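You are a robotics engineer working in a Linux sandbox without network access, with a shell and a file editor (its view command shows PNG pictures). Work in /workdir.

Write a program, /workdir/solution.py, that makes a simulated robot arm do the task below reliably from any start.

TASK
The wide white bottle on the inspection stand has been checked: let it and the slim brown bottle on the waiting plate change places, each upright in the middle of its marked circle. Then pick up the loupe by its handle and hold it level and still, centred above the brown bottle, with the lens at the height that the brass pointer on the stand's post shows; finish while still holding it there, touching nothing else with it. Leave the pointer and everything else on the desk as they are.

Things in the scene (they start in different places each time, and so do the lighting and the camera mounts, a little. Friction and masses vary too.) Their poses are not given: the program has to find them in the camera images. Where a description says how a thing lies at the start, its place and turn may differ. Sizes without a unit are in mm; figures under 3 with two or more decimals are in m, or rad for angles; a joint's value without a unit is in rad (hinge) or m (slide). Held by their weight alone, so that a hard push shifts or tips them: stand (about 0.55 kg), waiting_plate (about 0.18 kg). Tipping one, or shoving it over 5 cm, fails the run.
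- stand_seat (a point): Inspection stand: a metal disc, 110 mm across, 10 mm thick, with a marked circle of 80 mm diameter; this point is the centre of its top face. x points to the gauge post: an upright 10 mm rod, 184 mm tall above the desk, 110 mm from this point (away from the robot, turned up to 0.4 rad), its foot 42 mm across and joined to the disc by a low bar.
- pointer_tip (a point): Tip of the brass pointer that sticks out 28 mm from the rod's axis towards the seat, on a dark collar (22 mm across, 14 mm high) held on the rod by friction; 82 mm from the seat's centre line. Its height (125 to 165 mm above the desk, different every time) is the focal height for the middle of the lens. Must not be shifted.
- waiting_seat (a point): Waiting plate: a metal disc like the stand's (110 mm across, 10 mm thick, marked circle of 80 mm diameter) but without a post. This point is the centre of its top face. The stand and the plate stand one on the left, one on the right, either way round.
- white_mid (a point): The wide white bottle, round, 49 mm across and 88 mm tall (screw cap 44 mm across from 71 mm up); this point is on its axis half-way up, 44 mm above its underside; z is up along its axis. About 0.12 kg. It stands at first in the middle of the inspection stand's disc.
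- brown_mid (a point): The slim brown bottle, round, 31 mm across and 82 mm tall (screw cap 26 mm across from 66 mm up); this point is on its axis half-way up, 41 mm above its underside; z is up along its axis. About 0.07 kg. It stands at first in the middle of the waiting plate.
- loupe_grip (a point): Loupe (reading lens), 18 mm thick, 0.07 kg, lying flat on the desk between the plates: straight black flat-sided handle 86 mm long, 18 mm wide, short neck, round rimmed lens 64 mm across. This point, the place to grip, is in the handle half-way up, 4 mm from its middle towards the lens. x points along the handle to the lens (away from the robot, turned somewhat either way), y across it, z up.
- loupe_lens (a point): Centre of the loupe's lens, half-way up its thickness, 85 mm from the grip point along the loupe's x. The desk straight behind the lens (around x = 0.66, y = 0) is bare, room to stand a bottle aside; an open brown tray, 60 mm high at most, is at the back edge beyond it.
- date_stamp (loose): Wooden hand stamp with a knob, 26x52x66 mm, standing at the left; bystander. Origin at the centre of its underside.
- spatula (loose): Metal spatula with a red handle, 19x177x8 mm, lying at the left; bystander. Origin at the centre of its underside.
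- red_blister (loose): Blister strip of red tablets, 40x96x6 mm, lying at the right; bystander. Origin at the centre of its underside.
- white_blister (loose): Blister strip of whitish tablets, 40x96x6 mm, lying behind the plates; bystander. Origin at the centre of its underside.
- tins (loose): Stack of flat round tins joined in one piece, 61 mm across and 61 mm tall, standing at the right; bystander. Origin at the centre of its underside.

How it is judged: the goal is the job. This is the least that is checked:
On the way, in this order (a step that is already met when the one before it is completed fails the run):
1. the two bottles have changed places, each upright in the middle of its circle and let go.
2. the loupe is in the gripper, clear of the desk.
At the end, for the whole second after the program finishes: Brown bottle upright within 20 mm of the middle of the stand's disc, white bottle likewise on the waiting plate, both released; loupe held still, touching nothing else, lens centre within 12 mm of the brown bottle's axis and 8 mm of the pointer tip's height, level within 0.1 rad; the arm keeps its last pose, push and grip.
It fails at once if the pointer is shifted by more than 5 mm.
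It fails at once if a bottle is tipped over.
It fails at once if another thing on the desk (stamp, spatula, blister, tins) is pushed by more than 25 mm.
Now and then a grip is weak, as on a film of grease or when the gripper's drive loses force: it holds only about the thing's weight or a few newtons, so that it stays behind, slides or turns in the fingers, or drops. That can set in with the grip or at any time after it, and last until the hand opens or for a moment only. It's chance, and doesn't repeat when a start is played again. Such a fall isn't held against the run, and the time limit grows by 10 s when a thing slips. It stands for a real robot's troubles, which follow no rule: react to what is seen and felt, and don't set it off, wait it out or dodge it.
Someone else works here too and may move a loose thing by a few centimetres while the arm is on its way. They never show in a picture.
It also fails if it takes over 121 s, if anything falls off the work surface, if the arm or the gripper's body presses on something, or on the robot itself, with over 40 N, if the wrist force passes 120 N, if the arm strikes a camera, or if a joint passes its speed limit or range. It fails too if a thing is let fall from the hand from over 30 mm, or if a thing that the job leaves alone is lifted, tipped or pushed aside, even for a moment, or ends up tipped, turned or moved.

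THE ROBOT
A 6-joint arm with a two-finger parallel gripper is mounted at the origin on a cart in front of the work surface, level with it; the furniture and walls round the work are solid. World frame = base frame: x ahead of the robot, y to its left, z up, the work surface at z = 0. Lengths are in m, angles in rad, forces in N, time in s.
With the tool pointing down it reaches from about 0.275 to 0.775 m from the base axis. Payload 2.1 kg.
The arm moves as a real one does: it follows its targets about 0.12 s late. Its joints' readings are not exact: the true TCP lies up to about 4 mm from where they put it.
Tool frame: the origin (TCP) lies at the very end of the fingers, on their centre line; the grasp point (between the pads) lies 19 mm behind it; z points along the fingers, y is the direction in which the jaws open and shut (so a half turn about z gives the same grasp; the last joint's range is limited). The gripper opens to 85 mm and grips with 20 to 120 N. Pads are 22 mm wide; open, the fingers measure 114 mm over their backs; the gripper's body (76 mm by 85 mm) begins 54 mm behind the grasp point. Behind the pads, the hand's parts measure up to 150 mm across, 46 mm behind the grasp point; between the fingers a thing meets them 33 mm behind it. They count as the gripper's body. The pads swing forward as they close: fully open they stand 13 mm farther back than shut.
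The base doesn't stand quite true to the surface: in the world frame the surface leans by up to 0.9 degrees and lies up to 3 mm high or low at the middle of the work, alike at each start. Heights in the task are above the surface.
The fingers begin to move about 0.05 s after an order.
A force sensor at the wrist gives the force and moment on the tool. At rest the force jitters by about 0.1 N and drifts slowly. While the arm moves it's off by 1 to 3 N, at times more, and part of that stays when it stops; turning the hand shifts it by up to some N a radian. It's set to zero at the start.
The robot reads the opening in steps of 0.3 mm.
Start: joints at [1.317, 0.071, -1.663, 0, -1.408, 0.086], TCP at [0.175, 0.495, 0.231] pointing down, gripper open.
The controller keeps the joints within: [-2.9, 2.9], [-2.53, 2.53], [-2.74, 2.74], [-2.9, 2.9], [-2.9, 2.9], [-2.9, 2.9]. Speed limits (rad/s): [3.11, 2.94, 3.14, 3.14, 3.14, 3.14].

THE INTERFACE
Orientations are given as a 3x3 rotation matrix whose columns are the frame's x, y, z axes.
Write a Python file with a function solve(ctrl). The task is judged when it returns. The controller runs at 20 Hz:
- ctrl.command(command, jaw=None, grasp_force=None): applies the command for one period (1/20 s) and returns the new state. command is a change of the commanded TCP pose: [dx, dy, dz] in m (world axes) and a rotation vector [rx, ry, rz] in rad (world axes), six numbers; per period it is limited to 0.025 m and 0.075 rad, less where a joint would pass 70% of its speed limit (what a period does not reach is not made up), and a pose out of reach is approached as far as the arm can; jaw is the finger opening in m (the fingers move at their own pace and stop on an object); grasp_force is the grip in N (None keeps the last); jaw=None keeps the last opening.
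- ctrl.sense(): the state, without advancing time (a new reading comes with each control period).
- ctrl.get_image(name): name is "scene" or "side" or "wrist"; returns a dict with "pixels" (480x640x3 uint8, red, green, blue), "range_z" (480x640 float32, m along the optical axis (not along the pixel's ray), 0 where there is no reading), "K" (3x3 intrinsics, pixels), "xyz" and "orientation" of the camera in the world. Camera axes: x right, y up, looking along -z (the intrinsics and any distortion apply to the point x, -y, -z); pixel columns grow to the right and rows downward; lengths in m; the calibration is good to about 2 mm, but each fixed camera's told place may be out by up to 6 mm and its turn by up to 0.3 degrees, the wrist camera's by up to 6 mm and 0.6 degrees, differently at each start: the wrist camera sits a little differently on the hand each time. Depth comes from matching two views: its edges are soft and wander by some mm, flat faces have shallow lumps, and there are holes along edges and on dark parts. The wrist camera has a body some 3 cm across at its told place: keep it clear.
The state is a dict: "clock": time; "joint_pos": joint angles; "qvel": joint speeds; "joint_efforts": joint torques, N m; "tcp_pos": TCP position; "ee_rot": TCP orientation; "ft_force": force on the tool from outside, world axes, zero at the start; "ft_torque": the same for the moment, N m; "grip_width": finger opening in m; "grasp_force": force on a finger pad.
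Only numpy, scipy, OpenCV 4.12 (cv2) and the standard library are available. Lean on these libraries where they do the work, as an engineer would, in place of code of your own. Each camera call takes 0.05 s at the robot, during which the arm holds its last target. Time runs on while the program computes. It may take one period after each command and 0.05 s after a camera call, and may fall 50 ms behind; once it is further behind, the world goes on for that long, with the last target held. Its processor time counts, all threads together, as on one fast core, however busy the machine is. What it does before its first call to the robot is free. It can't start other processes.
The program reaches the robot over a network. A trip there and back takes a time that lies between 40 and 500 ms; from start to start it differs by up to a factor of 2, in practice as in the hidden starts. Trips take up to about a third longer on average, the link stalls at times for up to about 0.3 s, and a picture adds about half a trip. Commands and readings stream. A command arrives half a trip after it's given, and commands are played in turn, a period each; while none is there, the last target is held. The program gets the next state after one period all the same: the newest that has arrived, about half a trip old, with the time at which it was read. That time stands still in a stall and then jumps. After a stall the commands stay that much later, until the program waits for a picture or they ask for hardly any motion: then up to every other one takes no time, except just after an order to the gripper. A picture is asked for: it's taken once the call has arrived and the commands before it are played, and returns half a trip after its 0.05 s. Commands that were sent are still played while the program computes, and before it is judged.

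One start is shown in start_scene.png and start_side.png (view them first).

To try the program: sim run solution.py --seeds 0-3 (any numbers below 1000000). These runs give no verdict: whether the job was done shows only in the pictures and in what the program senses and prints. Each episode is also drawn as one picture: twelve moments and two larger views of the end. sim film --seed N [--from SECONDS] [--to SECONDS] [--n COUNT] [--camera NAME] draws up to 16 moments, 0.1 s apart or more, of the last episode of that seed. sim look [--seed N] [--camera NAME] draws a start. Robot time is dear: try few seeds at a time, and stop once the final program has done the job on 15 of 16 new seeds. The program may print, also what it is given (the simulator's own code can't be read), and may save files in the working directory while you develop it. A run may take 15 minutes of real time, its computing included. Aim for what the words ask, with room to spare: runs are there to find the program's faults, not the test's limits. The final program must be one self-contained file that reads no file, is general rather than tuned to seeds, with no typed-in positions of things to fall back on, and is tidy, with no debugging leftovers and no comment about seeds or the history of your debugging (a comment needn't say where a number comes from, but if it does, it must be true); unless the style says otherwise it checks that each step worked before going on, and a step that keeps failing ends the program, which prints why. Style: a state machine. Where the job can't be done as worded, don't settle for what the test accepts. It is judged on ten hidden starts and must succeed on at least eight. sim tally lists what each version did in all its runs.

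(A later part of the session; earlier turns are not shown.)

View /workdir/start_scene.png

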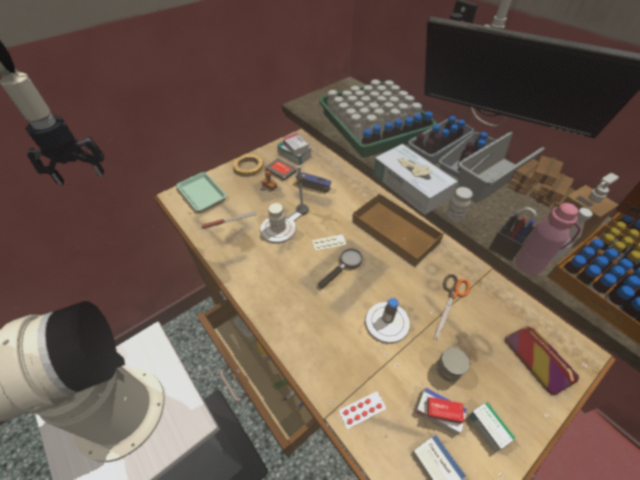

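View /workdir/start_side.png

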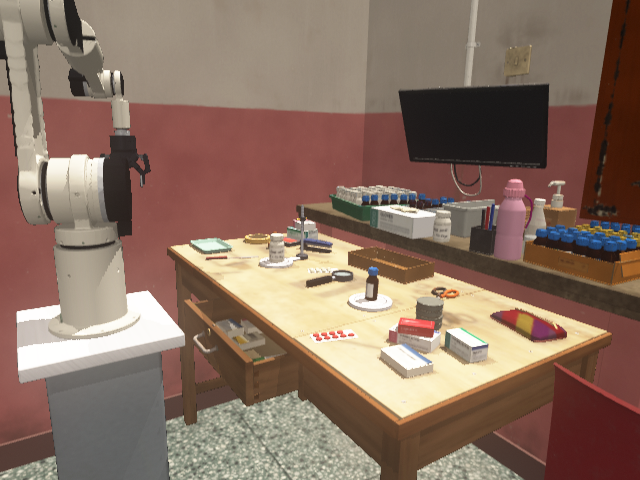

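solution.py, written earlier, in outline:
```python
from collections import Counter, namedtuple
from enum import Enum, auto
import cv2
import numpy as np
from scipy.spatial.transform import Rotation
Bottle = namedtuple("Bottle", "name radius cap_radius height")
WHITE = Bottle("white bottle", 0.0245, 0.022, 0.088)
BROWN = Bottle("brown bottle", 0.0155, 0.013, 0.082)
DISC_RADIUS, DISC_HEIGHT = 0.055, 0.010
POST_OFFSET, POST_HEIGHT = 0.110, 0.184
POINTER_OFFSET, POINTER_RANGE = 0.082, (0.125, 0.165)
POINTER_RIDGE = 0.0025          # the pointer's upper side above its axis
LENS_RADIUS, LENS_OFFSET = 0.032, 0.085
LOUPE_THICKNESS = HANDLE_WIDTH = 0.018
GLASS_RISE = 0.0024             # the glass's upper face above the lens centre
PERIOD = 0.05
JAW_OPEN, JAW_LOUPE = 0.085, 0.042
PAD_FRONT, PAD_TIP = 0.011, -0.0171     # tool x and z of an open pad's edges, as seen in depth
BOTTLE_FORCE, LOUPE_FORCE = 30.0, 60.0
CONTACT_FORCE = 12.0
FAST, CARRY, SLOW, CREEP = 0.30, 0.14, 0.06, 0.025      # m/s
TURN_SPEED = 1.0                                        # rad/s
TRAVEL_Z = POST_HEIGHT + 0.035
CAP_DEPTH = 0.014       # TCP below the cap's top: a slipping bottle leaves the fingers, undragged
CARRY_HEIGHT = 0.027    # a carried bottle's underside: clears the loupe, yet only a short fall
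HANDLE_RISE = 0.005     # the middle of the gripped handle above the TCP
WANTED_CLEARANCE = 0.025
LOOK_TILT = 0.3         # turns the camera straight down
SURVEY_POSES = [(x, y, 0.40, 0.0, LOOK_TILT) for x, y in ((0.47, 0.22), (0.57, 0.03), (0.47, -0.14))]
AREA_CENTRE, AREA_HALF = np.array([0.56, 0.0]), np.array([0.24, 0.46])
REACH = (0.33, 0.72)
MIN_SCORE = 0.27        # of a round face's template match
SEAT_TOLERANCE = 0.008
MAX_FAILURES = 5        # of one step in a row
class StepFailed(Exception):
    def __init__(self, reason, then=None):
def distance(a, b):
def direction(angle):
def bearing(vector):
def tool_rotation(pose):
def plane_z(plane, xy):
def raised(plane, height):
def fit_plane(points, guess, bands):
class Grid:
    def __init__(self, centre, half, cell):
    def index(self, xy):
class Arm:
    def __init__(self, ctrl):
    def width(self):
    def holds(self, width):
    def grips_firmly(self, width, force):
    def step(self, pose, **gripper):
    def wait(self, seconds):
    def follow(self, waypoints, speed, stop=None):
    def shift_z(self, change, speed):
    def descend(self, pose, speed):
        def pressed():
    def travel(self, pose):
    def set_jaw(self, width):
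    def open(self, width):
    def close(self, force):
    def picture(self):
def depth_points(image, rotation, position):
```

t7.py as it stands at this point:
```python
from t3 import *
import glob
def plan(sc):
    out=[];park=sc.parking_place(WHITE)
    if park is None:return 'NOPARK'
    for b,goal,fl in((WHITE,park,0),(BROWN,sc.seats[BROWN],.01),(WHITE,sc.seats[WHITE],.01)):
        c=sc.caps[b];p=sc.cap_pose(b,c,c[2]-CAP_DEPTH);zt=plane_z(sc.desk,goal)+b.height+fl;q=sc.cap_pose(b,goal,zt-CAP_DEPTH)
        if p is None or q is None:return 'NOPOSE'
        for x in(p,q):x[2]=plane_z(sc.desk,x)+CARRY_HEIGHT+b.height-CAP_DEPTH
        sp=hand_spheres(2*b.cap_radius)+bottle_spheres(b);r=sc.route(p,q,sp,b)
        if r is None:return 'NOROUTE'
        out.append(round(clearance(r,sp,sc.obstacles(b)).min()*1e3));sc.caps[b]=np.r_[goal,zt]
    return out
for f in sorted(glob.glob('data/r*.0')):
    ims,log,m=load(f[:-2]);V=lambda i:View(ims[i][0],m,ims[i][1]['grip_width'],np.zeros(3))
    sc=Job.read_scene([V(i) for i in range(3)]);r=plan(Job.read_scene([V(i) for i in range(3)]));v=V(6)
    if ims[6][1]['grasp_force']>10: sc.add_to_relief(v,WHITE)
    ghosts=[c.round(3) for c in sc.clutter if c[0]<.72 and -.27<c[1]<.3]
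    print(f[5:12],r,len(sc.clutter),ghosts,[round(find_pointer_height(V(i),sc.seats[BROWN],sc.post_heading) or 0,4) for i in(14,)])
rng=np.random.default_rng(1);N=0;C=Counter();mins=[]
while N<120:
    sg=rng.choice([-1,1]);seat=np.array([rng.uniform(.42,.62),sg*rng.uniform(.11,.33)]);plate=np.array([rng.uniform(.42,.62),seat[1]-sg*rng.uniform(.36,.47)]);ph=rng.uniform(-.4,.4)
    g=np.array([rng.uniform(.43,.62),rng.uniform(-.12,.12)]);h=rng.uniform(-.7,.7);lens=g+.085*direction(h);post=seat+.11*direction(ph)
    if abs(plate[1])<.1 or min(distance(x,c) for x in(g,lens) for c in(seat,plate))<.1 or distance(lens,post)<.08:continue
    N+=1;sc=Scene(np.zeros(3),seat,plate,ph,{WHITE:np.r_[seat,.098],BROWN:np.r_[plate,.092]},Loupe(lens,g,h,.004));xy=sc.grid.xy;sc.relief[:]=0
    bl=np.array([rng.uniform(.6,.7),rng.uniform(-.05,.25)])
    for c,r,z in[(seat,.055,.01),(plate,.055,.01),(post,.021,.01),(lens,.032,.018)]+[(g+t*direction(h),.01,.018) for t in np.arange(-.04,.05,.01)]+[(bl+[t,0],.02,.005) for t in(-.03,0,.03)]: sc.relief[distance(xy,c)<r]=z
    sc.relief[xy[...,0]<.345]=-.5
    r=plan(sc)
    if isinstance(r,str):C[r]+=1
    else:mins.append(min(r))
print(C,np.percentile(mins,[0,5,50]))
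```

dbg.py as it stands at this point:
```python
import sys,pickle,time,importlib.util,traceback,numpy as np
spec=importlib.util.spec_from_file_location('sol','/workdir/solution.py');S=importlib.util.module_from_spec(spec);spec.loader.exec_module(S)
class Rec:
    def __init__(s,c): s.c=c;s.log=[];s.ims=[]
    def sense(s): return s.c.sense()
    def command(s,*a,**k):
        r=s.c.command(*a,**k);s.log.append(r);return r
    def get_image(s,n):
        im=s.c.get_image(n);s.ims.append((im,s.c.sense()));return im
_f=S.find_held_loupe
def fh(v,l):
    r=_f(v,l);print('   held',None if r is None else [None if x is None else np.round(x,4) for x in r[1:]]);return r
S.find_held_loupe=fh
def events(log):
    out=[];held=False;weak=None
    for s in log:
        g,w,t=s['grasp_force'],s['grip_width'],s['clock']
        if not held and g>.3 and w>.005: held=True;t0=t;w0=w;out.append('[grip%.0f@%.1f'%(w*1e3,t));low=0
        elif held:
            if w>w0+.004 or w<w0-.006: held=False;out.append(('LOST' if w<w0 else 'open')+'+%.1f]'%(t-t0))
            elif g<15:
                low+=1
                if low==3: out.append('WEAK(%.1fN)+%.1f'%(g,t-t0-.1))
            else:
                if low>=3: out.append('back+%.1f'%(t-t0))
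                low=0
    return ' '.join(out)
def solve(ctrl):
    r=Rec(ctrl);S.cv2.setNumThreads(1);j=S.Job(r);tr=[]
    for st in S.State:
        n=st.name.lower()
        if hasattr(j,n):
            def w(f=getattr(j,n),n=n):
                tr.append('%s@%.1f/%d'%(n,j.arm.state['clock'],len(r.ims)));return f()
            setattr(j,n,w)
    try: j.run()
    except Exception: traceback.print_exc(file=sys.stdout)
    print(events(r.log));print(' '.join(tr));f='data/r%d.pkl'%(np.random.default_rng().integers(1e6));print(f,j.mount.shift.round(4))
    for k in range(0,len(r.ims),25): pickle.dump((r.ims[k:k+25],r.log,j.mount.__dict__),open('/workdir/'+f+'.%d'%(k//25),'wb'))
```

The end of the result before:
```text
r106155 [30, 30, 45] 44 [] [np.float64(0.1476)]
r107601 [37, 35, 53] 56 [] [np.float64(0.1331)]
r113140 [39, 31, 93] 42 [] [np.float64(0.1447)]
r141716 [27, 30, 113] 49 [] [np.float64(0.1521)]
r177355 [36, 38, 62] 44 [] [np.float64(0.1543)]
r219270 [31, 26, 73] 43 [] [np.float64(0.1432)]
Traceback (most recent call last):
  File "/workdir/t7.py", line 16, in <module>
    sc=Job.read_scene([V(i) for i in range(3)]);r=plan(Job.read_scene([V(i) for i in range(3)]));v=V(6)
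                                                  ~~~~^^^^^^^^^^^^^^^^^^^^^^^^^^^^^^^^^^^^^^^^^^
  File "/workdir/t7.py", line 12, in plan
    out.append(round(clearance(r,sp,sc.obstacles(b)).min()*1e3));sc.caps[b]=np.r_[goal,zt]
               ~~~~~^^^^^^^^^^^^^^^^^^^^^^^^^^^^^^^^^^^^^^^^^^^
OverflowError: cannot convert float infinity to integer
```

```bash
cd /workdir; sed -i 's/round(clearance(r,sp,sc.obstacles(b)).min()\*1e3)/round(min(.2,clearance(r,sp,sc.obstacles(b)).min())*1e3)/' t7.py; python3 t7.py
```

```text
r106155 [30, 30, 45] 44 [] [np.float64(0.1476)]
r107601 [37, 35, 53] 56 [] [np.float64(0.1331)]
r113140 [39, 31, 93] 42 [] [np.float64(0.1447)]
r141716 [27, 30, 113] 49 [] [np.float64(0.1521)]
r177355 [36, 38, 62] 44 [] [np.float64(0.1543)]
r219270 [31, 26, 73] 43 [] [np.float64(0.1432)]
r22326. [42, 31, 200] 46 [] [np.float64(0.1515)]
r302446 [33, 30, 68] 44 [] [np.float64(0.153)]
r315462 [45, 27, 98] 49 [] [0]
r357321 [34, 26, 200] 46 [] [0]
r42398. [25, 28, 200] 44 [] [np.float64(0.1367)]
r455190 [32, 23, 130] 53 [] [np.float64(0.1627)]
r498840 [39, 31, 108] 49 [] [np.float64(0.1336)]
r504494 [42, 32, 200] 47 [] [np.float64(0.1493)]
r588965 [34, 28, 200] 46 [] [np.float64(0.1517)]
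r655858 [38, 30, 113] 45 [] [0]
r658163 [33, 30, 200] 50 [] [0]
r658412 [31, 26, 79] 44 [] [np.float64(0.155)]
r661297 [28, 39, 46] 42 [] [np.float64(0.1301)]
r947733 [34, 36, 57] 50 [] [0]
r986108 [32, 30, 69] 45 [] [np.float64(0.1358)]
Counter() [24. 25. 30.]
```

```bash
cd /workdir; sim run solution.py --seeds 300-305 | grep -v drawn
```

```text
seed 300: ran (62.08 s, 0.55 s of it while the program computed)
  peaks (forces smoothed over 0.04 s; joint_speed as a share of its limit): {'wrist_N': 11.51, 'joint_speed': 0.32}; upsets: ['loupe was moved 15 mm at 8.2 s']
  printed:
     21.2 s  white bottle stood aside
     36.1 s  brown bottle stands 1.6 mm from the middle of its circle
     36.1 s  pointer at 129.7 mm
     49.5 s  white bottle stands 1.3 mm from the middle of its circle
     60.6 s  done: lens 0.4 mm off the bottle's axis, +0.3 mm from the pointer's height, tilted 0.005 rad
seed 301: ran (66.07 s, 0.33 s of it while the program computed)
  peaks (forces smoothed over 0.04 s; joint_speed as a share of its limit): {'wrist_N': 10.84, 'joint_speed': 0.3}; upsets: ['loupe was moved 23 mm at 8.6 s']
  printed:
     20.8 s  white bottle stood aside
     36.1 s  brown bottle stands 2.5 mm from the middle of its circle
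     36.1 s  pointer at 143.1 mm
     49.8 s  white bottle stands 1.3 mm from the middle of its circle
     64.6 s  done: lens 0.4 mm off the bottle's axis, +0.2 mm from the pointer's height, tilted 0.014 rad
seed 302: ran (66.44 s, 0.6 s of it while the program computed)
  peaks (forces smoothed over 0.04 s; joint_speed as a share of its limit): {'wrist_N': 13.94, 'joint_speed': 0.39}; upsets: ['loupe was moved 35 mm at 8.2 s']
  printed:
     21.2 s  white bottle stood aside
     37.0 s  brown bottle stands 3.3 mm from the middle of its circle
     37.0 s  pointer at 151.9 mm
     51.2 s  white bottle stands 0.2 mm from the middle of its circle
     65.0 s  done: lens 0.3 mm off the bottle's axis, -1.2 mm from the pointer's height, tilted 0.001 rad
seed 303: ran (59.23 s, 0.55 s of it while the program computed)
  peaks (forces smoothed over 0.04 s; joint_speed as a share of its limit): {'wrist_N': 11.56, 'joint_speed': 0.31}
  printed:
     19.5 s  white bottle stood aside
     33.7 s  brown bottle stands 2.7 mm from the middle of its circle
     33.7 s  pointer at 135.4 mm
     46.5 s  white bottle stands 1.2 mm from the middle of its circle
     57.8 s  done: lens 0.8 mm off the bottle's axis, -0.9 mm from the pointer's height, tilted 0.006 rad
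seed 304: ran (62.37 s, 0.68 s of it while the program computed)
  peaks (forces smoothed over 0.04 s; joint_speed as a share of its limit): {'wrist_N': 12.67, 'joint_speed': 0.35}
  printed:
     20.3 s  white bottle stood aside
     35.8 s  brown bottle stands 2.8 mm from the middle of its circle
     35.8 s  pointer at 152.1 mm
     50.1 s  white bottle stands 1.5 mm from the middle of its circle
     61.0 s  done: lens 0.4 mm off the bottle's axis, +0.2 mm from the pointer's height, tilted 0.001 rad
seed 305: ran (62.85 s, 0.45 s of it while the program computed)
  peaks (forces smoothed over 0.04 s; joint_speed as a share of its limit): {'wrist_N': 11.31, 'joint_speed': 0.29}; upsets: ['loupe was moved 32 mm at 12.7 s']
  printed:
     19.2 s  white bottle stood aside
     33.8 s  brown bottle stands 2.7 mm from the middle of its circle
     33.8 s  pointer at 150.9 mm
     47.3 s  white bottle stands 2.1 mm from the middle of its circle
     61.5 s  done: lens 0.7 mm off the bottle's axis, +0.8 mm from the pointer's height, tilted 0.008 rad
6 run
```

```bash
cd /workdir; sim run solution.py --seeds 306-310 | grep -v drawn;  sim run solution.py --seeds 311-315 | grep -v drawn; sim tally | tail -15
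python3 - <<'E'
import cv2,glob,numpy as np
o=[]
for s in range(300,316):
    im=cv2.imread(glob.glob('/workdir/pics/film_*_%d.png'%s)[0]);a=cv2.resize(im[675:,:600],(240,180));b=cv2.resize(im[825:1005,760:1030],(270,180));x=np.hstack([a,b]);cv2.putText(x,str(s),(3,170),0,.6,(0,255,255),2);o.append(x)
cv2.imwrite('/workdir/v.png',np.vstack([np.hstack(o[k:k+4]) for k in range(0,16,4)]))
E
```

View /workdir/v.png

```text
seed 306: ran (63.64 s, 0.41 s of it while the program computed)
  peaks (forces smoothed over 0.04 s; joint_speed as a share of its limit): {'wrist_N': 14.07, 'joint_speed': 0.42}; upsets: ['loupe was moved 31 mm at 8.2 s']
  printed:
     21.2 s  white bottle stood aside
     35.7 s  brown bottle stands 2.4 mm from the middle of its circle
     35.7 s  pointer at 139.6 mm
     48.7 s  white bottle stands 2.8 mm from the middle of its circle
     62.2 s  done: lens 0.8 mm off the bottle's axis, +1.1 mm from the pointer's height, tilted 0.002 rad
seed 307: ran (76.68 s, 0.56 s of it while the program computed)
  peaks (forces smoothed over 0.04 s; joint_speed as a share of its limit): {'wrist_N': 8.9, 'joint_speed': 0.39}
  printed:
     21.2 s  white bottle stood aside
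     36.1 s  brown bottle stands 1.5 mm from the middle of its circle
     36.1 s  pointer at 152.5 mm
     49.2 s  white bottle stands 1.4 mm from the middle of its circle
     55.9 s  LIFT_LOUPE failed: the loupe turned in the fingers
     75.2 s  done: lens 0.1 mm off the bottle's axis, +0.7 mm from the pointer's height, tilted 0.013 rad
seed 308: ran (61.04 s, 0.42 s of it while the program computed)
  peaks (forces smoothed over 0.04 s; joint_speed as a share of its limit): {'wrist_N': 10.81, 'joint_speed': 0.31}; upsets: ['loupe was moved 21 mm at 9.2 s']
  printed:
     19.1 s  white bottle stood aside
     33.9 s  brown bottle stands 5.1 mm from the middle of its circle
     33.9 s  pointer at 156.6 mm
     46.9 s  white bottle stands 2.1 mm from the middle of its circle
     59.6 s  done: lens 0.3 mm off the bottle's axis, -1.1 mm from the pointer's height, tilted 0.013 rad
seed 309: ran (60.19 s, 0.64 s of it while the program computed)
  peaks (forces smoothed over 0.04 s; joint_speed as a share of its limit): {'wrist_N': 11.22, 'joint_speed': 0.34}
  printed:
     20.5 s  white bottle stood aside
     35.1 s  brown bottle stands 3.0 mm from the middle of its circle
     35.1 s  pointer at 133.6 mm
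     47.9 s  white bottle stands 1.6 mm from the middle of its circle
     58.8 s  done: lens 0.5 mm off the bottle's axis, +0.7 mm from the pointer's height, tilted 0.005 rad
seed 310: ran (60.66 s, 0.4 s of it while the program computed)
  peaks (forces smoothed over 0.04 s; joint_speed as a share of its limit): {'wrist_N': 10.63, 'joint_speed': 0.31}
  printed:
     20.8 s  white bottle stood aside
     35.5 s  brown bottle stands 2.3 mm from the middle of its circle
     35.5 s  pointer at 127.9 mm
     48.4 s  white bottle stands 1.4 mm from the middle of its circle
     59.2 s  done: lens 0.5 mm off the bottle's axis, +0.8 mm from the pointer's height, tilted 0.004 rad
5 run
seed 311: ran (61.45 s, 0.53 s of it while the program computed)
  peaks (forces smoothed over 0.04 s; joint_speed as a share of its limit): {'wrist_N': 10.79, 'joint_speed': 0.33}
  printed:
     20.8 s  white bottle stood aside
     35.8 s  brown bottle stands 0.7 mm from the middle of its circle
     35.8 s  pointer at 162.3 mm
     49.2 s  white bottle stands 2.0 mm from the middle of its circle
     60.0 s  done: lens 0.2 mm off the bottle's axis, +1.6 mm from the pointer's height, tilted 0.013 rad
seed 312: ran (66.97 s, 0.82 s of it while the program computed)
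  peaks (forces smoothed over 0.04 s; joint_speed as a share of its limit): {'wrist_N': 40.6, 'joint_speed': 0.32}; upsets: ['loupe was moved 31 mm at 15.5 s']
  printed:
     22.3 s  white bottle stood aside
     38.0 s  brown bottle stands 0.4 mm from the middle of its circle
     38.0 s  pointer at 142.9 mm
     51.6 s  white bottle stands 1.0 mm from the middle of its circle
     65.5 s  done: lens 0.4 mm off the bottle's axis, +0.2 mm from the pointer's height, tilted 0.006 rad
seed 313: ran (62.78 s, 0.82 s of it while the program computed)
  peaks (forces smoothed over 0.04 s; joint_speed as a share of its limit): {'wrist_N': 12.82, 'joint_speed': 0.44}; upsets: ['loupe was moved 16 mm at 8.7 s']
  printed:
     20.0 s  white bottle stood aside
     34.8 s  brown bottle stands 4.1 mm from the middle of its circle
     34.8 s  pointer at 146.4 mm
     48.3 s  white bottle stands 2.5 mm from the middle of its circle
     61.4 s  done: lens 0.4 mm off the bottle's axis, +1.0 mm from the pointer's height, tilted 0.006 rad
seed 314: ran (63.74 s, 0.47 s of it while the program computed)
  peaks (forces smoothed over 0.04 s; joint_speed as a share of its limit): {'wrist_N': 14.11, 'joint_speed': 0.37}; upsets: ['loupe was moved 18 mm at 7.9 s']
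  printed:
     20.0 s  white bottle stood aside
     34.9 s  brown bottle stands 2.3 mm from the middle of its circle
     34.9 s  pointer at 159.7 mm
     48.3 s  white bottle stands 1.4 mm from the middle of its circle
     62.3 s  done: lens 0.3 mm off the bottle's axis, +0.4 mm from the pointer's height, tilted 0.003 rad
seed 315: ran (61.35 s, 0.23 s of it while the program computed)
  peaks (forces smoothed over 0.04 s; joint_speed as a share of its limit): {'wrist_N': 11.89, 'joint_speed': 0.31}
  printed:
     20.4 s  white bottle stood aside
     35.5 s  brown bottle stands 2.2 mm from the middle of its circle
     35.5 s  pointer at 159.4 mm
     48.7 s  white bottle stands 1.4 mm from the middle of its circle
     59.9 s  done: lens 0.2 mm off the bottle's axis, +1.5 mm from the pointer's height, tilted 0.004 rad
5 run
versions 1-5: 13 runs
version 6, dbg.py: 6 runs, on seeds 5-10; peak wrist force 14 N, highest fall 0 mm, largest shift of a thing to be left alone 0 mm
version 7, fa.py: 2 runs, on seeds 11-12; peak wrist force 13 N, highest fall 84 mm, largest shift of a thing to be left alone 0 mm
version 8, fb.py: 2 runs, on seeds 13-14; peak wrist force 35 N, highest fall 19 mm, largest shift of a thing to be left alone 0 mm
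version 9, fa.py: 2 runs, on seeds 15-16; peak wrist force 11 N, highest fall 116 mm, largest shift of a thing to be left alone 0 mm
version 10, fb.py: 1 runs, on seeds 17; peak wrist force 11 N, highest fall 0 mm, largest shift of a thing to be left alone 0 mm
version 11, fb.py: 2 runs, on seeds 18-19; peak wrist force 13 N, highest fall 100 mm, largest shift of a thing to be left alone 0 mm
version 12, solution.py: 10 runs, on seeds 100-109; peak wrist force 12 N, highest fall 0 mm, largest shift of a thing to be left alone 0 mm
version 13, sv.py: 1 runs, on seeds 104; peak wrist force 1 N, highest fall 0 mm, largest shift of a thing to be left alone 0 mm
version 14, dbg.py: 1 runs, on seeds 104; peak wrist force 12 N, highest fall 0 mm, largest shift of a thing to be left alone 0 mm
version 15, solution.py: 6 runs, on seeds 200-205; peak wrist force 12 N, highest fall 0 mm, largest shift of a thing to be left alone 0 mm
version 16, dbg2.py: 1 runs, on seeds 202; peak wrist force 10 N, highest fall 0 mm, largest shift of a thing to be left alone 0 mm
version 17, solution.py as it stands: 16 runs, on seeds 300-315; peak wrist force 41 N, highest fall 1 mm, largest shift of a thing to be left alone 0 mm
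```

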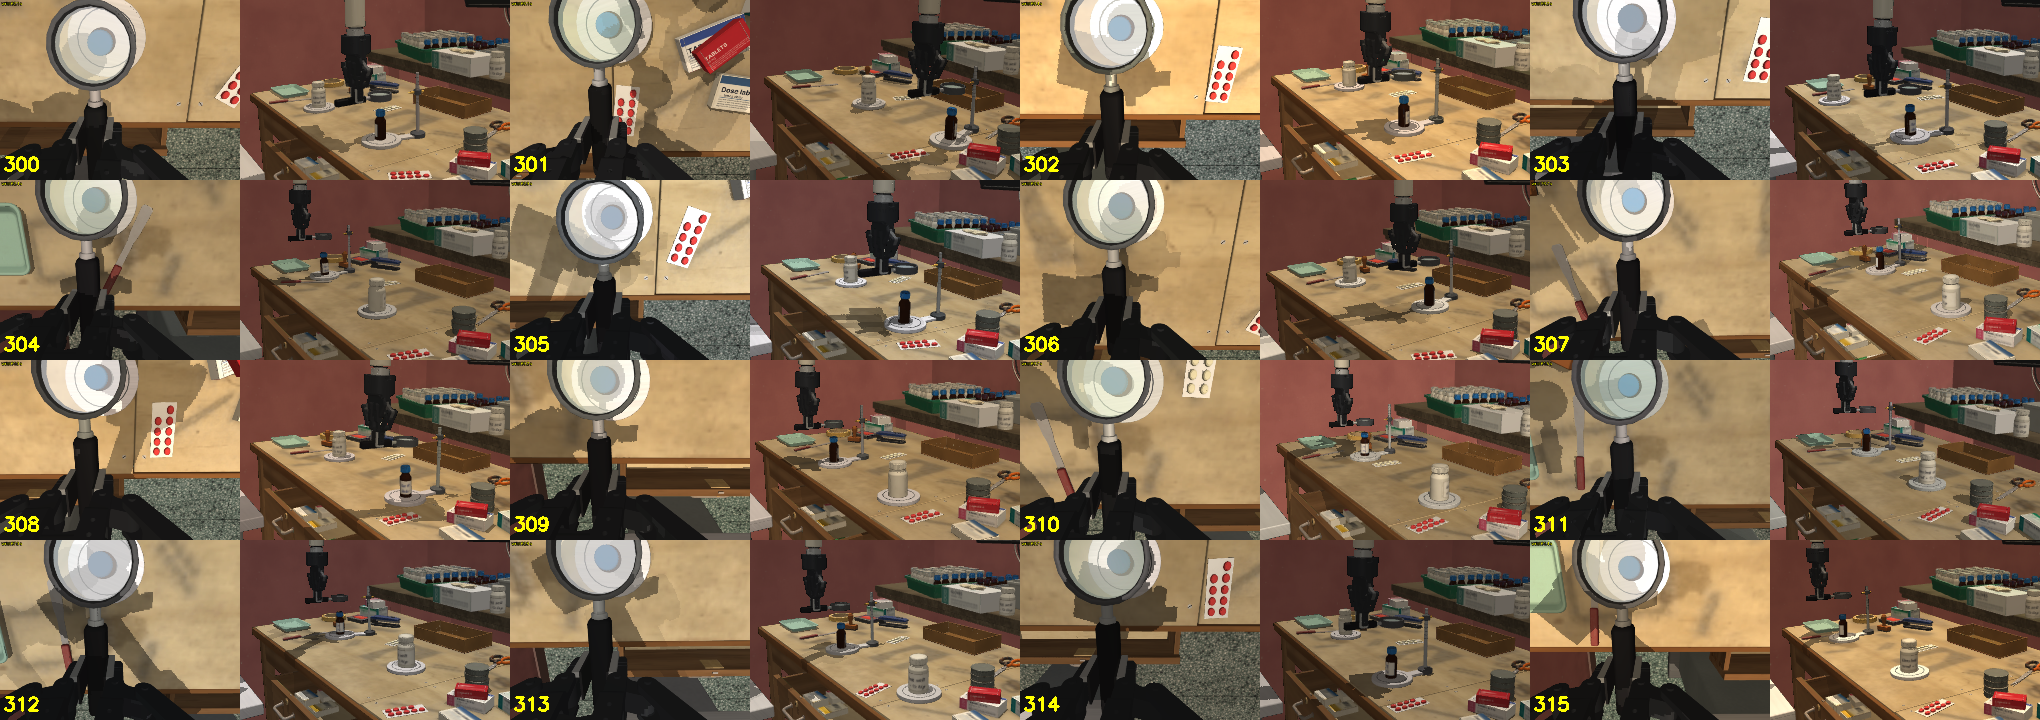

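```bash
cd /workdir; sim film --seed 312 --from 53.5 --to 61 --n 16 --camera wrist; mkdir -p dev; mv an*.py t[0-9].py ed.py mc.py kin.py viz.py probe.py dbg*.py f[ab].py sv.py v[12].py mk.sh v*.png data dev/; rm -rf __pycache__; ls; grep -nEi "seed|debug|pickle|open\(['\"]" solution.py
```

```text
picture: /workdir/pics/part_5_312.png
dev
pics
solution.py
start_scene.png
start_side.png
```

View /workdir/pics/part_5_312.png

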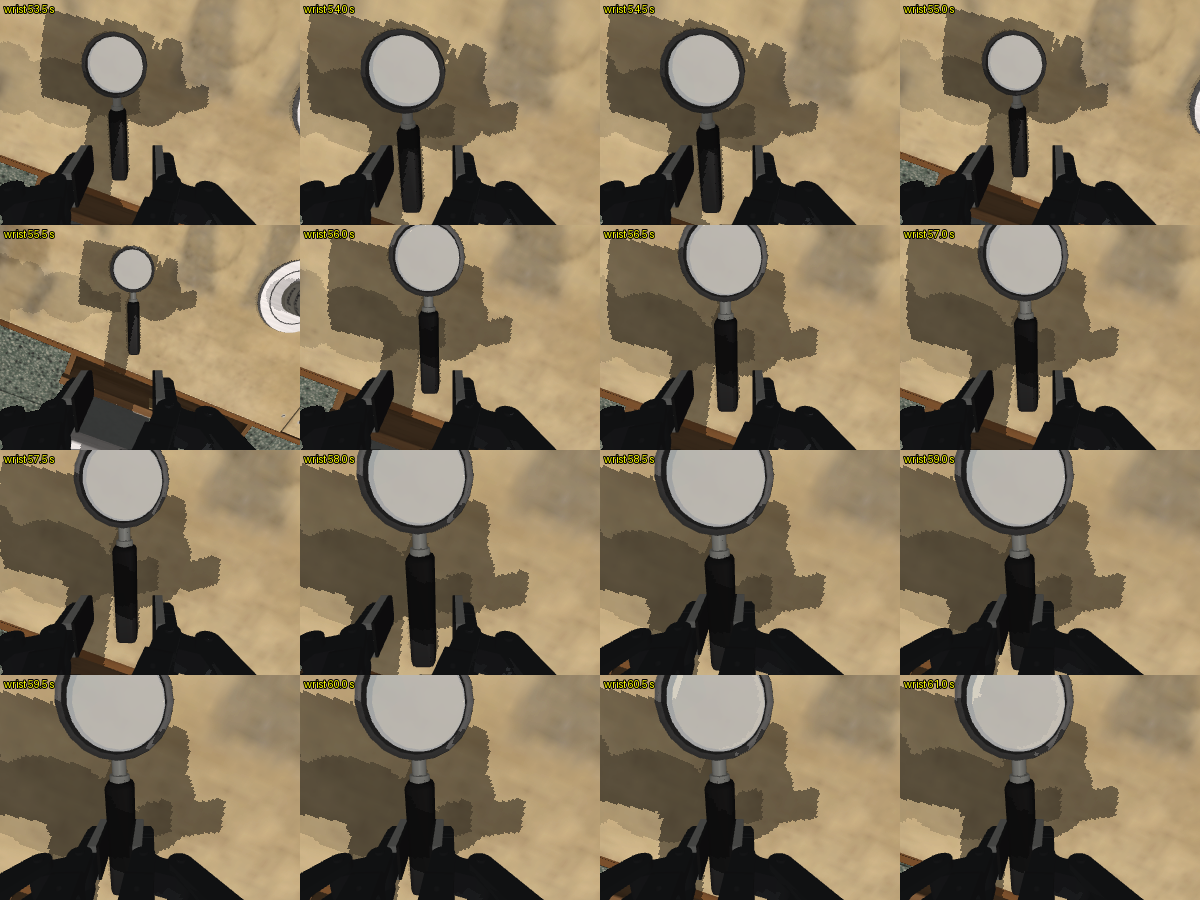

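```bash
cd /workdir; sed "s#'data/r%d#'dev/data/r%d#; s#    print(events(r.log));#    print([(round(s['clock'],2),s['ft_force'].round(0).tolist(),s['tcp_pos'].round(3).tolist(),s['grip_width']) for s in r.log if np.linalg.norm(s['ft_force'])>12][:30]);print(events(r.log));#" dev/dbg.py > dev/dbg3.py; sim run dev/dbg3.py --seeds 312
```

```text
seed 312: ran (73.32 s, 0.55 s of it while the program computed)
  peaks (forces smoothed over 0.04 s; joint_speed as a share of its limit): {'wrist_N': 15.11, 'joint_speed': 0.34}; upsets: ['loupe was moved 31 mm at 15.2 s']
  printed:
     22.0 s  white bottle stood aside
     37.0 s  brown bottle stands 1.5 mm from the middle of its circle
     37.0 s  pointer at 142.8 mm
     45.5 s  LIFT_BOTTLE failed: the grip on the white bottle gave way
     57.7 s  white bottle stands 2.4 mm from the middle of its circle
       held [array([ 0.0847,  0.0003, -0.0062]), np.float64(-0.0285), np.float64(0.0286)]
       held [array([ 0.0848,  0.0005, -0.0061]), np.float64(-0.0271), np.float64(0.0271)]
       held [array([ 0.0849,  0.0004, -0.006 ]), np.float64(-0.0045), np.float64(0.0045)]
       held [array([ 0.0849,  0.0003, -0.006 ]), np.float64(0.0027), np.float64(0.0031)]
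     71.7 s  done: lens 0.1 mm off the bottle's axis, +0.4 mm from the pointer's height, tilted 0.003 rad
    [(41.86, [-1.0, 0.0, 12.0], [0.643, 0.001, 0.077], 0.042778000000000004), (41.93, [-1.0, 1.0, 12.0], [0.643, 0.001, 0.077], 0.042778000000000004), (41.98, [-1.0, 1.0, 12.0], [0.643, 0.001, 0.077], 0.042778000000000004), (42.03, [-1.0, 0.0, 12.0], [0.643, 0.001, 0.077], 0.042778000000000004), (42.08, [-1.0, 0.0, 12.0], [0.643, 0.001, 0.077], 0.042778000000000004), (42.13, [-1.0, 1.0, 12.0], [0.643, 0.001, 0.077], 0.042778000000000004), (42.17, [-1.0, 1.0, 12.0], [0.643, 0.001, 0.077], 0.042778000000000004), (42.28, [-1.0, 1.0, 12.0], [0.643, 0.001, 0.077], 0.042778000000000004), (42.33, [-1.0, 0.0, 12.0], [0.643, 0.001, 0.077], 0.042778000000000004), (42.38, [-1.0, 0.0, 12.0], [0.643, 0.001, 0.077], 0.042778000000000004), (42.42, [-1.0, 1.0, 12.0], [0.643, 0.001, 0.077], 0.042778000000000004), (42.48, [-1.0, 0.0, 12.0], [0.643, 0.001, 0.077], 0.042778000000000004), (48.93, [-1.0, 0.0, 14.0], [0.643, 0.0, 0.077], 0.042778000000000004), (64.69, [-3.0, -1.0, 16.0], [0.417, 0.052, 0.006], 0.016408000000000002), (64.75, [-3.0, -1.0, 15.0], [0.417, 0.052, 0.006], 0.016408000000000002), (64.79, [-3.0, -1.0, 15.0], [0.417, 0.052, 0.006], 0.016408000000000002), (64.84, [-3.0, -1.0, 15.0], [0.417, 0.052, 0.006], 0.016408000000000002), (64.86, [-3.0, -1.0, 15.0], [0.417, 0.052, 0.006], 0.016408000000000002), (64.91, [-3.0, -1.0, 15.0], [0.417, 0.052, 0.006], 0.016408000000000002), (64.98, [-3.0, -2.0, 15.0], [0.417, 0.052, 0.006], 0.016408000000000002), (65.03, [-3.0, -1.0, 15.0], [0.417, 0.052, 0.006], 0.016408000000000002), (65.08, [-3.0, -2.0, 15.0], [0.417, 0.052, 0.006], 0.016408000000000002), (65.16, [-3.0, -1.0, 15.0], [0.417, 0.052, 0.006], 0.016408000000000002), (65.19, [-3.0, -1.0, 15.0], [0.417, 0.052, 0.006], 0.016408000000000002), (65.78, [-3.0, -1.0, 15.0], [0.417, 0.052, 0.006], 0.016408000000000002), (65.83, [-3.0, -1.0, 15.0], [0.417, 0.052, 0.006], 0.016408000000000002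), (65.88, [-3.0, -1.0, 15.0], [0.417, 0.052, 0.006], 0.016408000000000002), (65.92, [-3.0, -1.0, 15.0], [0.417, 0.052, 0.006], 0.016408000000000002), (65.98, [-3.0, -1.0, 15.0], [0.417, 0.052, 0.006], 0.016408000000000002), (66.02, [-3.0, -1.0, 15.0], [0.417, 0.052, 0.006], 0.016408000000000002)]
    [grip43@12.2 open+7.6] [grip25@26.5 open+8.5] [grip43@41.8 WEAK(9.5N)+0.8 back+1.0 open+3.4] [grip43@48.9 open+6.8] [grip16@64.7
    survey@0.0/0 decide@6.6/3 reach_bottle@6.6/3 lift_bottle@11.5/5 carry_bottle@13.9/6 set_down@16.3/6 inspect@20.1/8 decide@22.0/9 reach_bottle@22.0/9 lift_bottle@25.7/11 carry_bottle@28.1/12 set_down@31.6/12 inspect@35.1/14 decide@37.0/15 reach_bottle@37.0/15 lift_bottle@41.1/17 reach_bottle@45.5/18 lift_bottle@48.2/20 carry_bottle@50.8/21 set_down@52.4/21 inspect@55.9/23 decide@57.7/24 reach_loupe@57.7/24 lift_loupe@63.9/26 carry_loupe@67.2/28 focus@70.0/29
    dev/data/r675944.pkl [-0.0002 -0.0042  0.0019]
seed 312 drawn, picture: /workdir/pics/film_64_312.png
1 run
```

```bash
cd /workdir; sim tally | tail -3; python3 -B -c "import solution; print(solution.solve)"; grep -nE "^(import|from) " solution.py; grep -nEi "seed|debug|pickle" solution.py; ls
```

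```text
version 16, dbg2.py: 1 runs, on seeds 202; peak wrist force 10 N, highest fall 0 mm, largest shift of a thing to be left alone 0 mm
version 17, solution.py as it stands: 16 runs, on seeds 300-315; peak wrist force 41 N, highest fall 1 mm, largest shift of a thing to be left alone 0 mm
version 18, dev/dbg3.py: 1 runs, on seeds 312; peak wrist force 15 N, highest fall 0 mm, largest shift of a thing to be left alone 0 mm
<function solve at 0x7f510e90c2c0>
9:from collections import Counter, namedtuple
10:from enum import Enum, auto
12:import cv2
13:import numpy as np
14:from scipy.spatial.transform import Rotation
dev
pics
solution.py
start_scene.png
start_side.png
```

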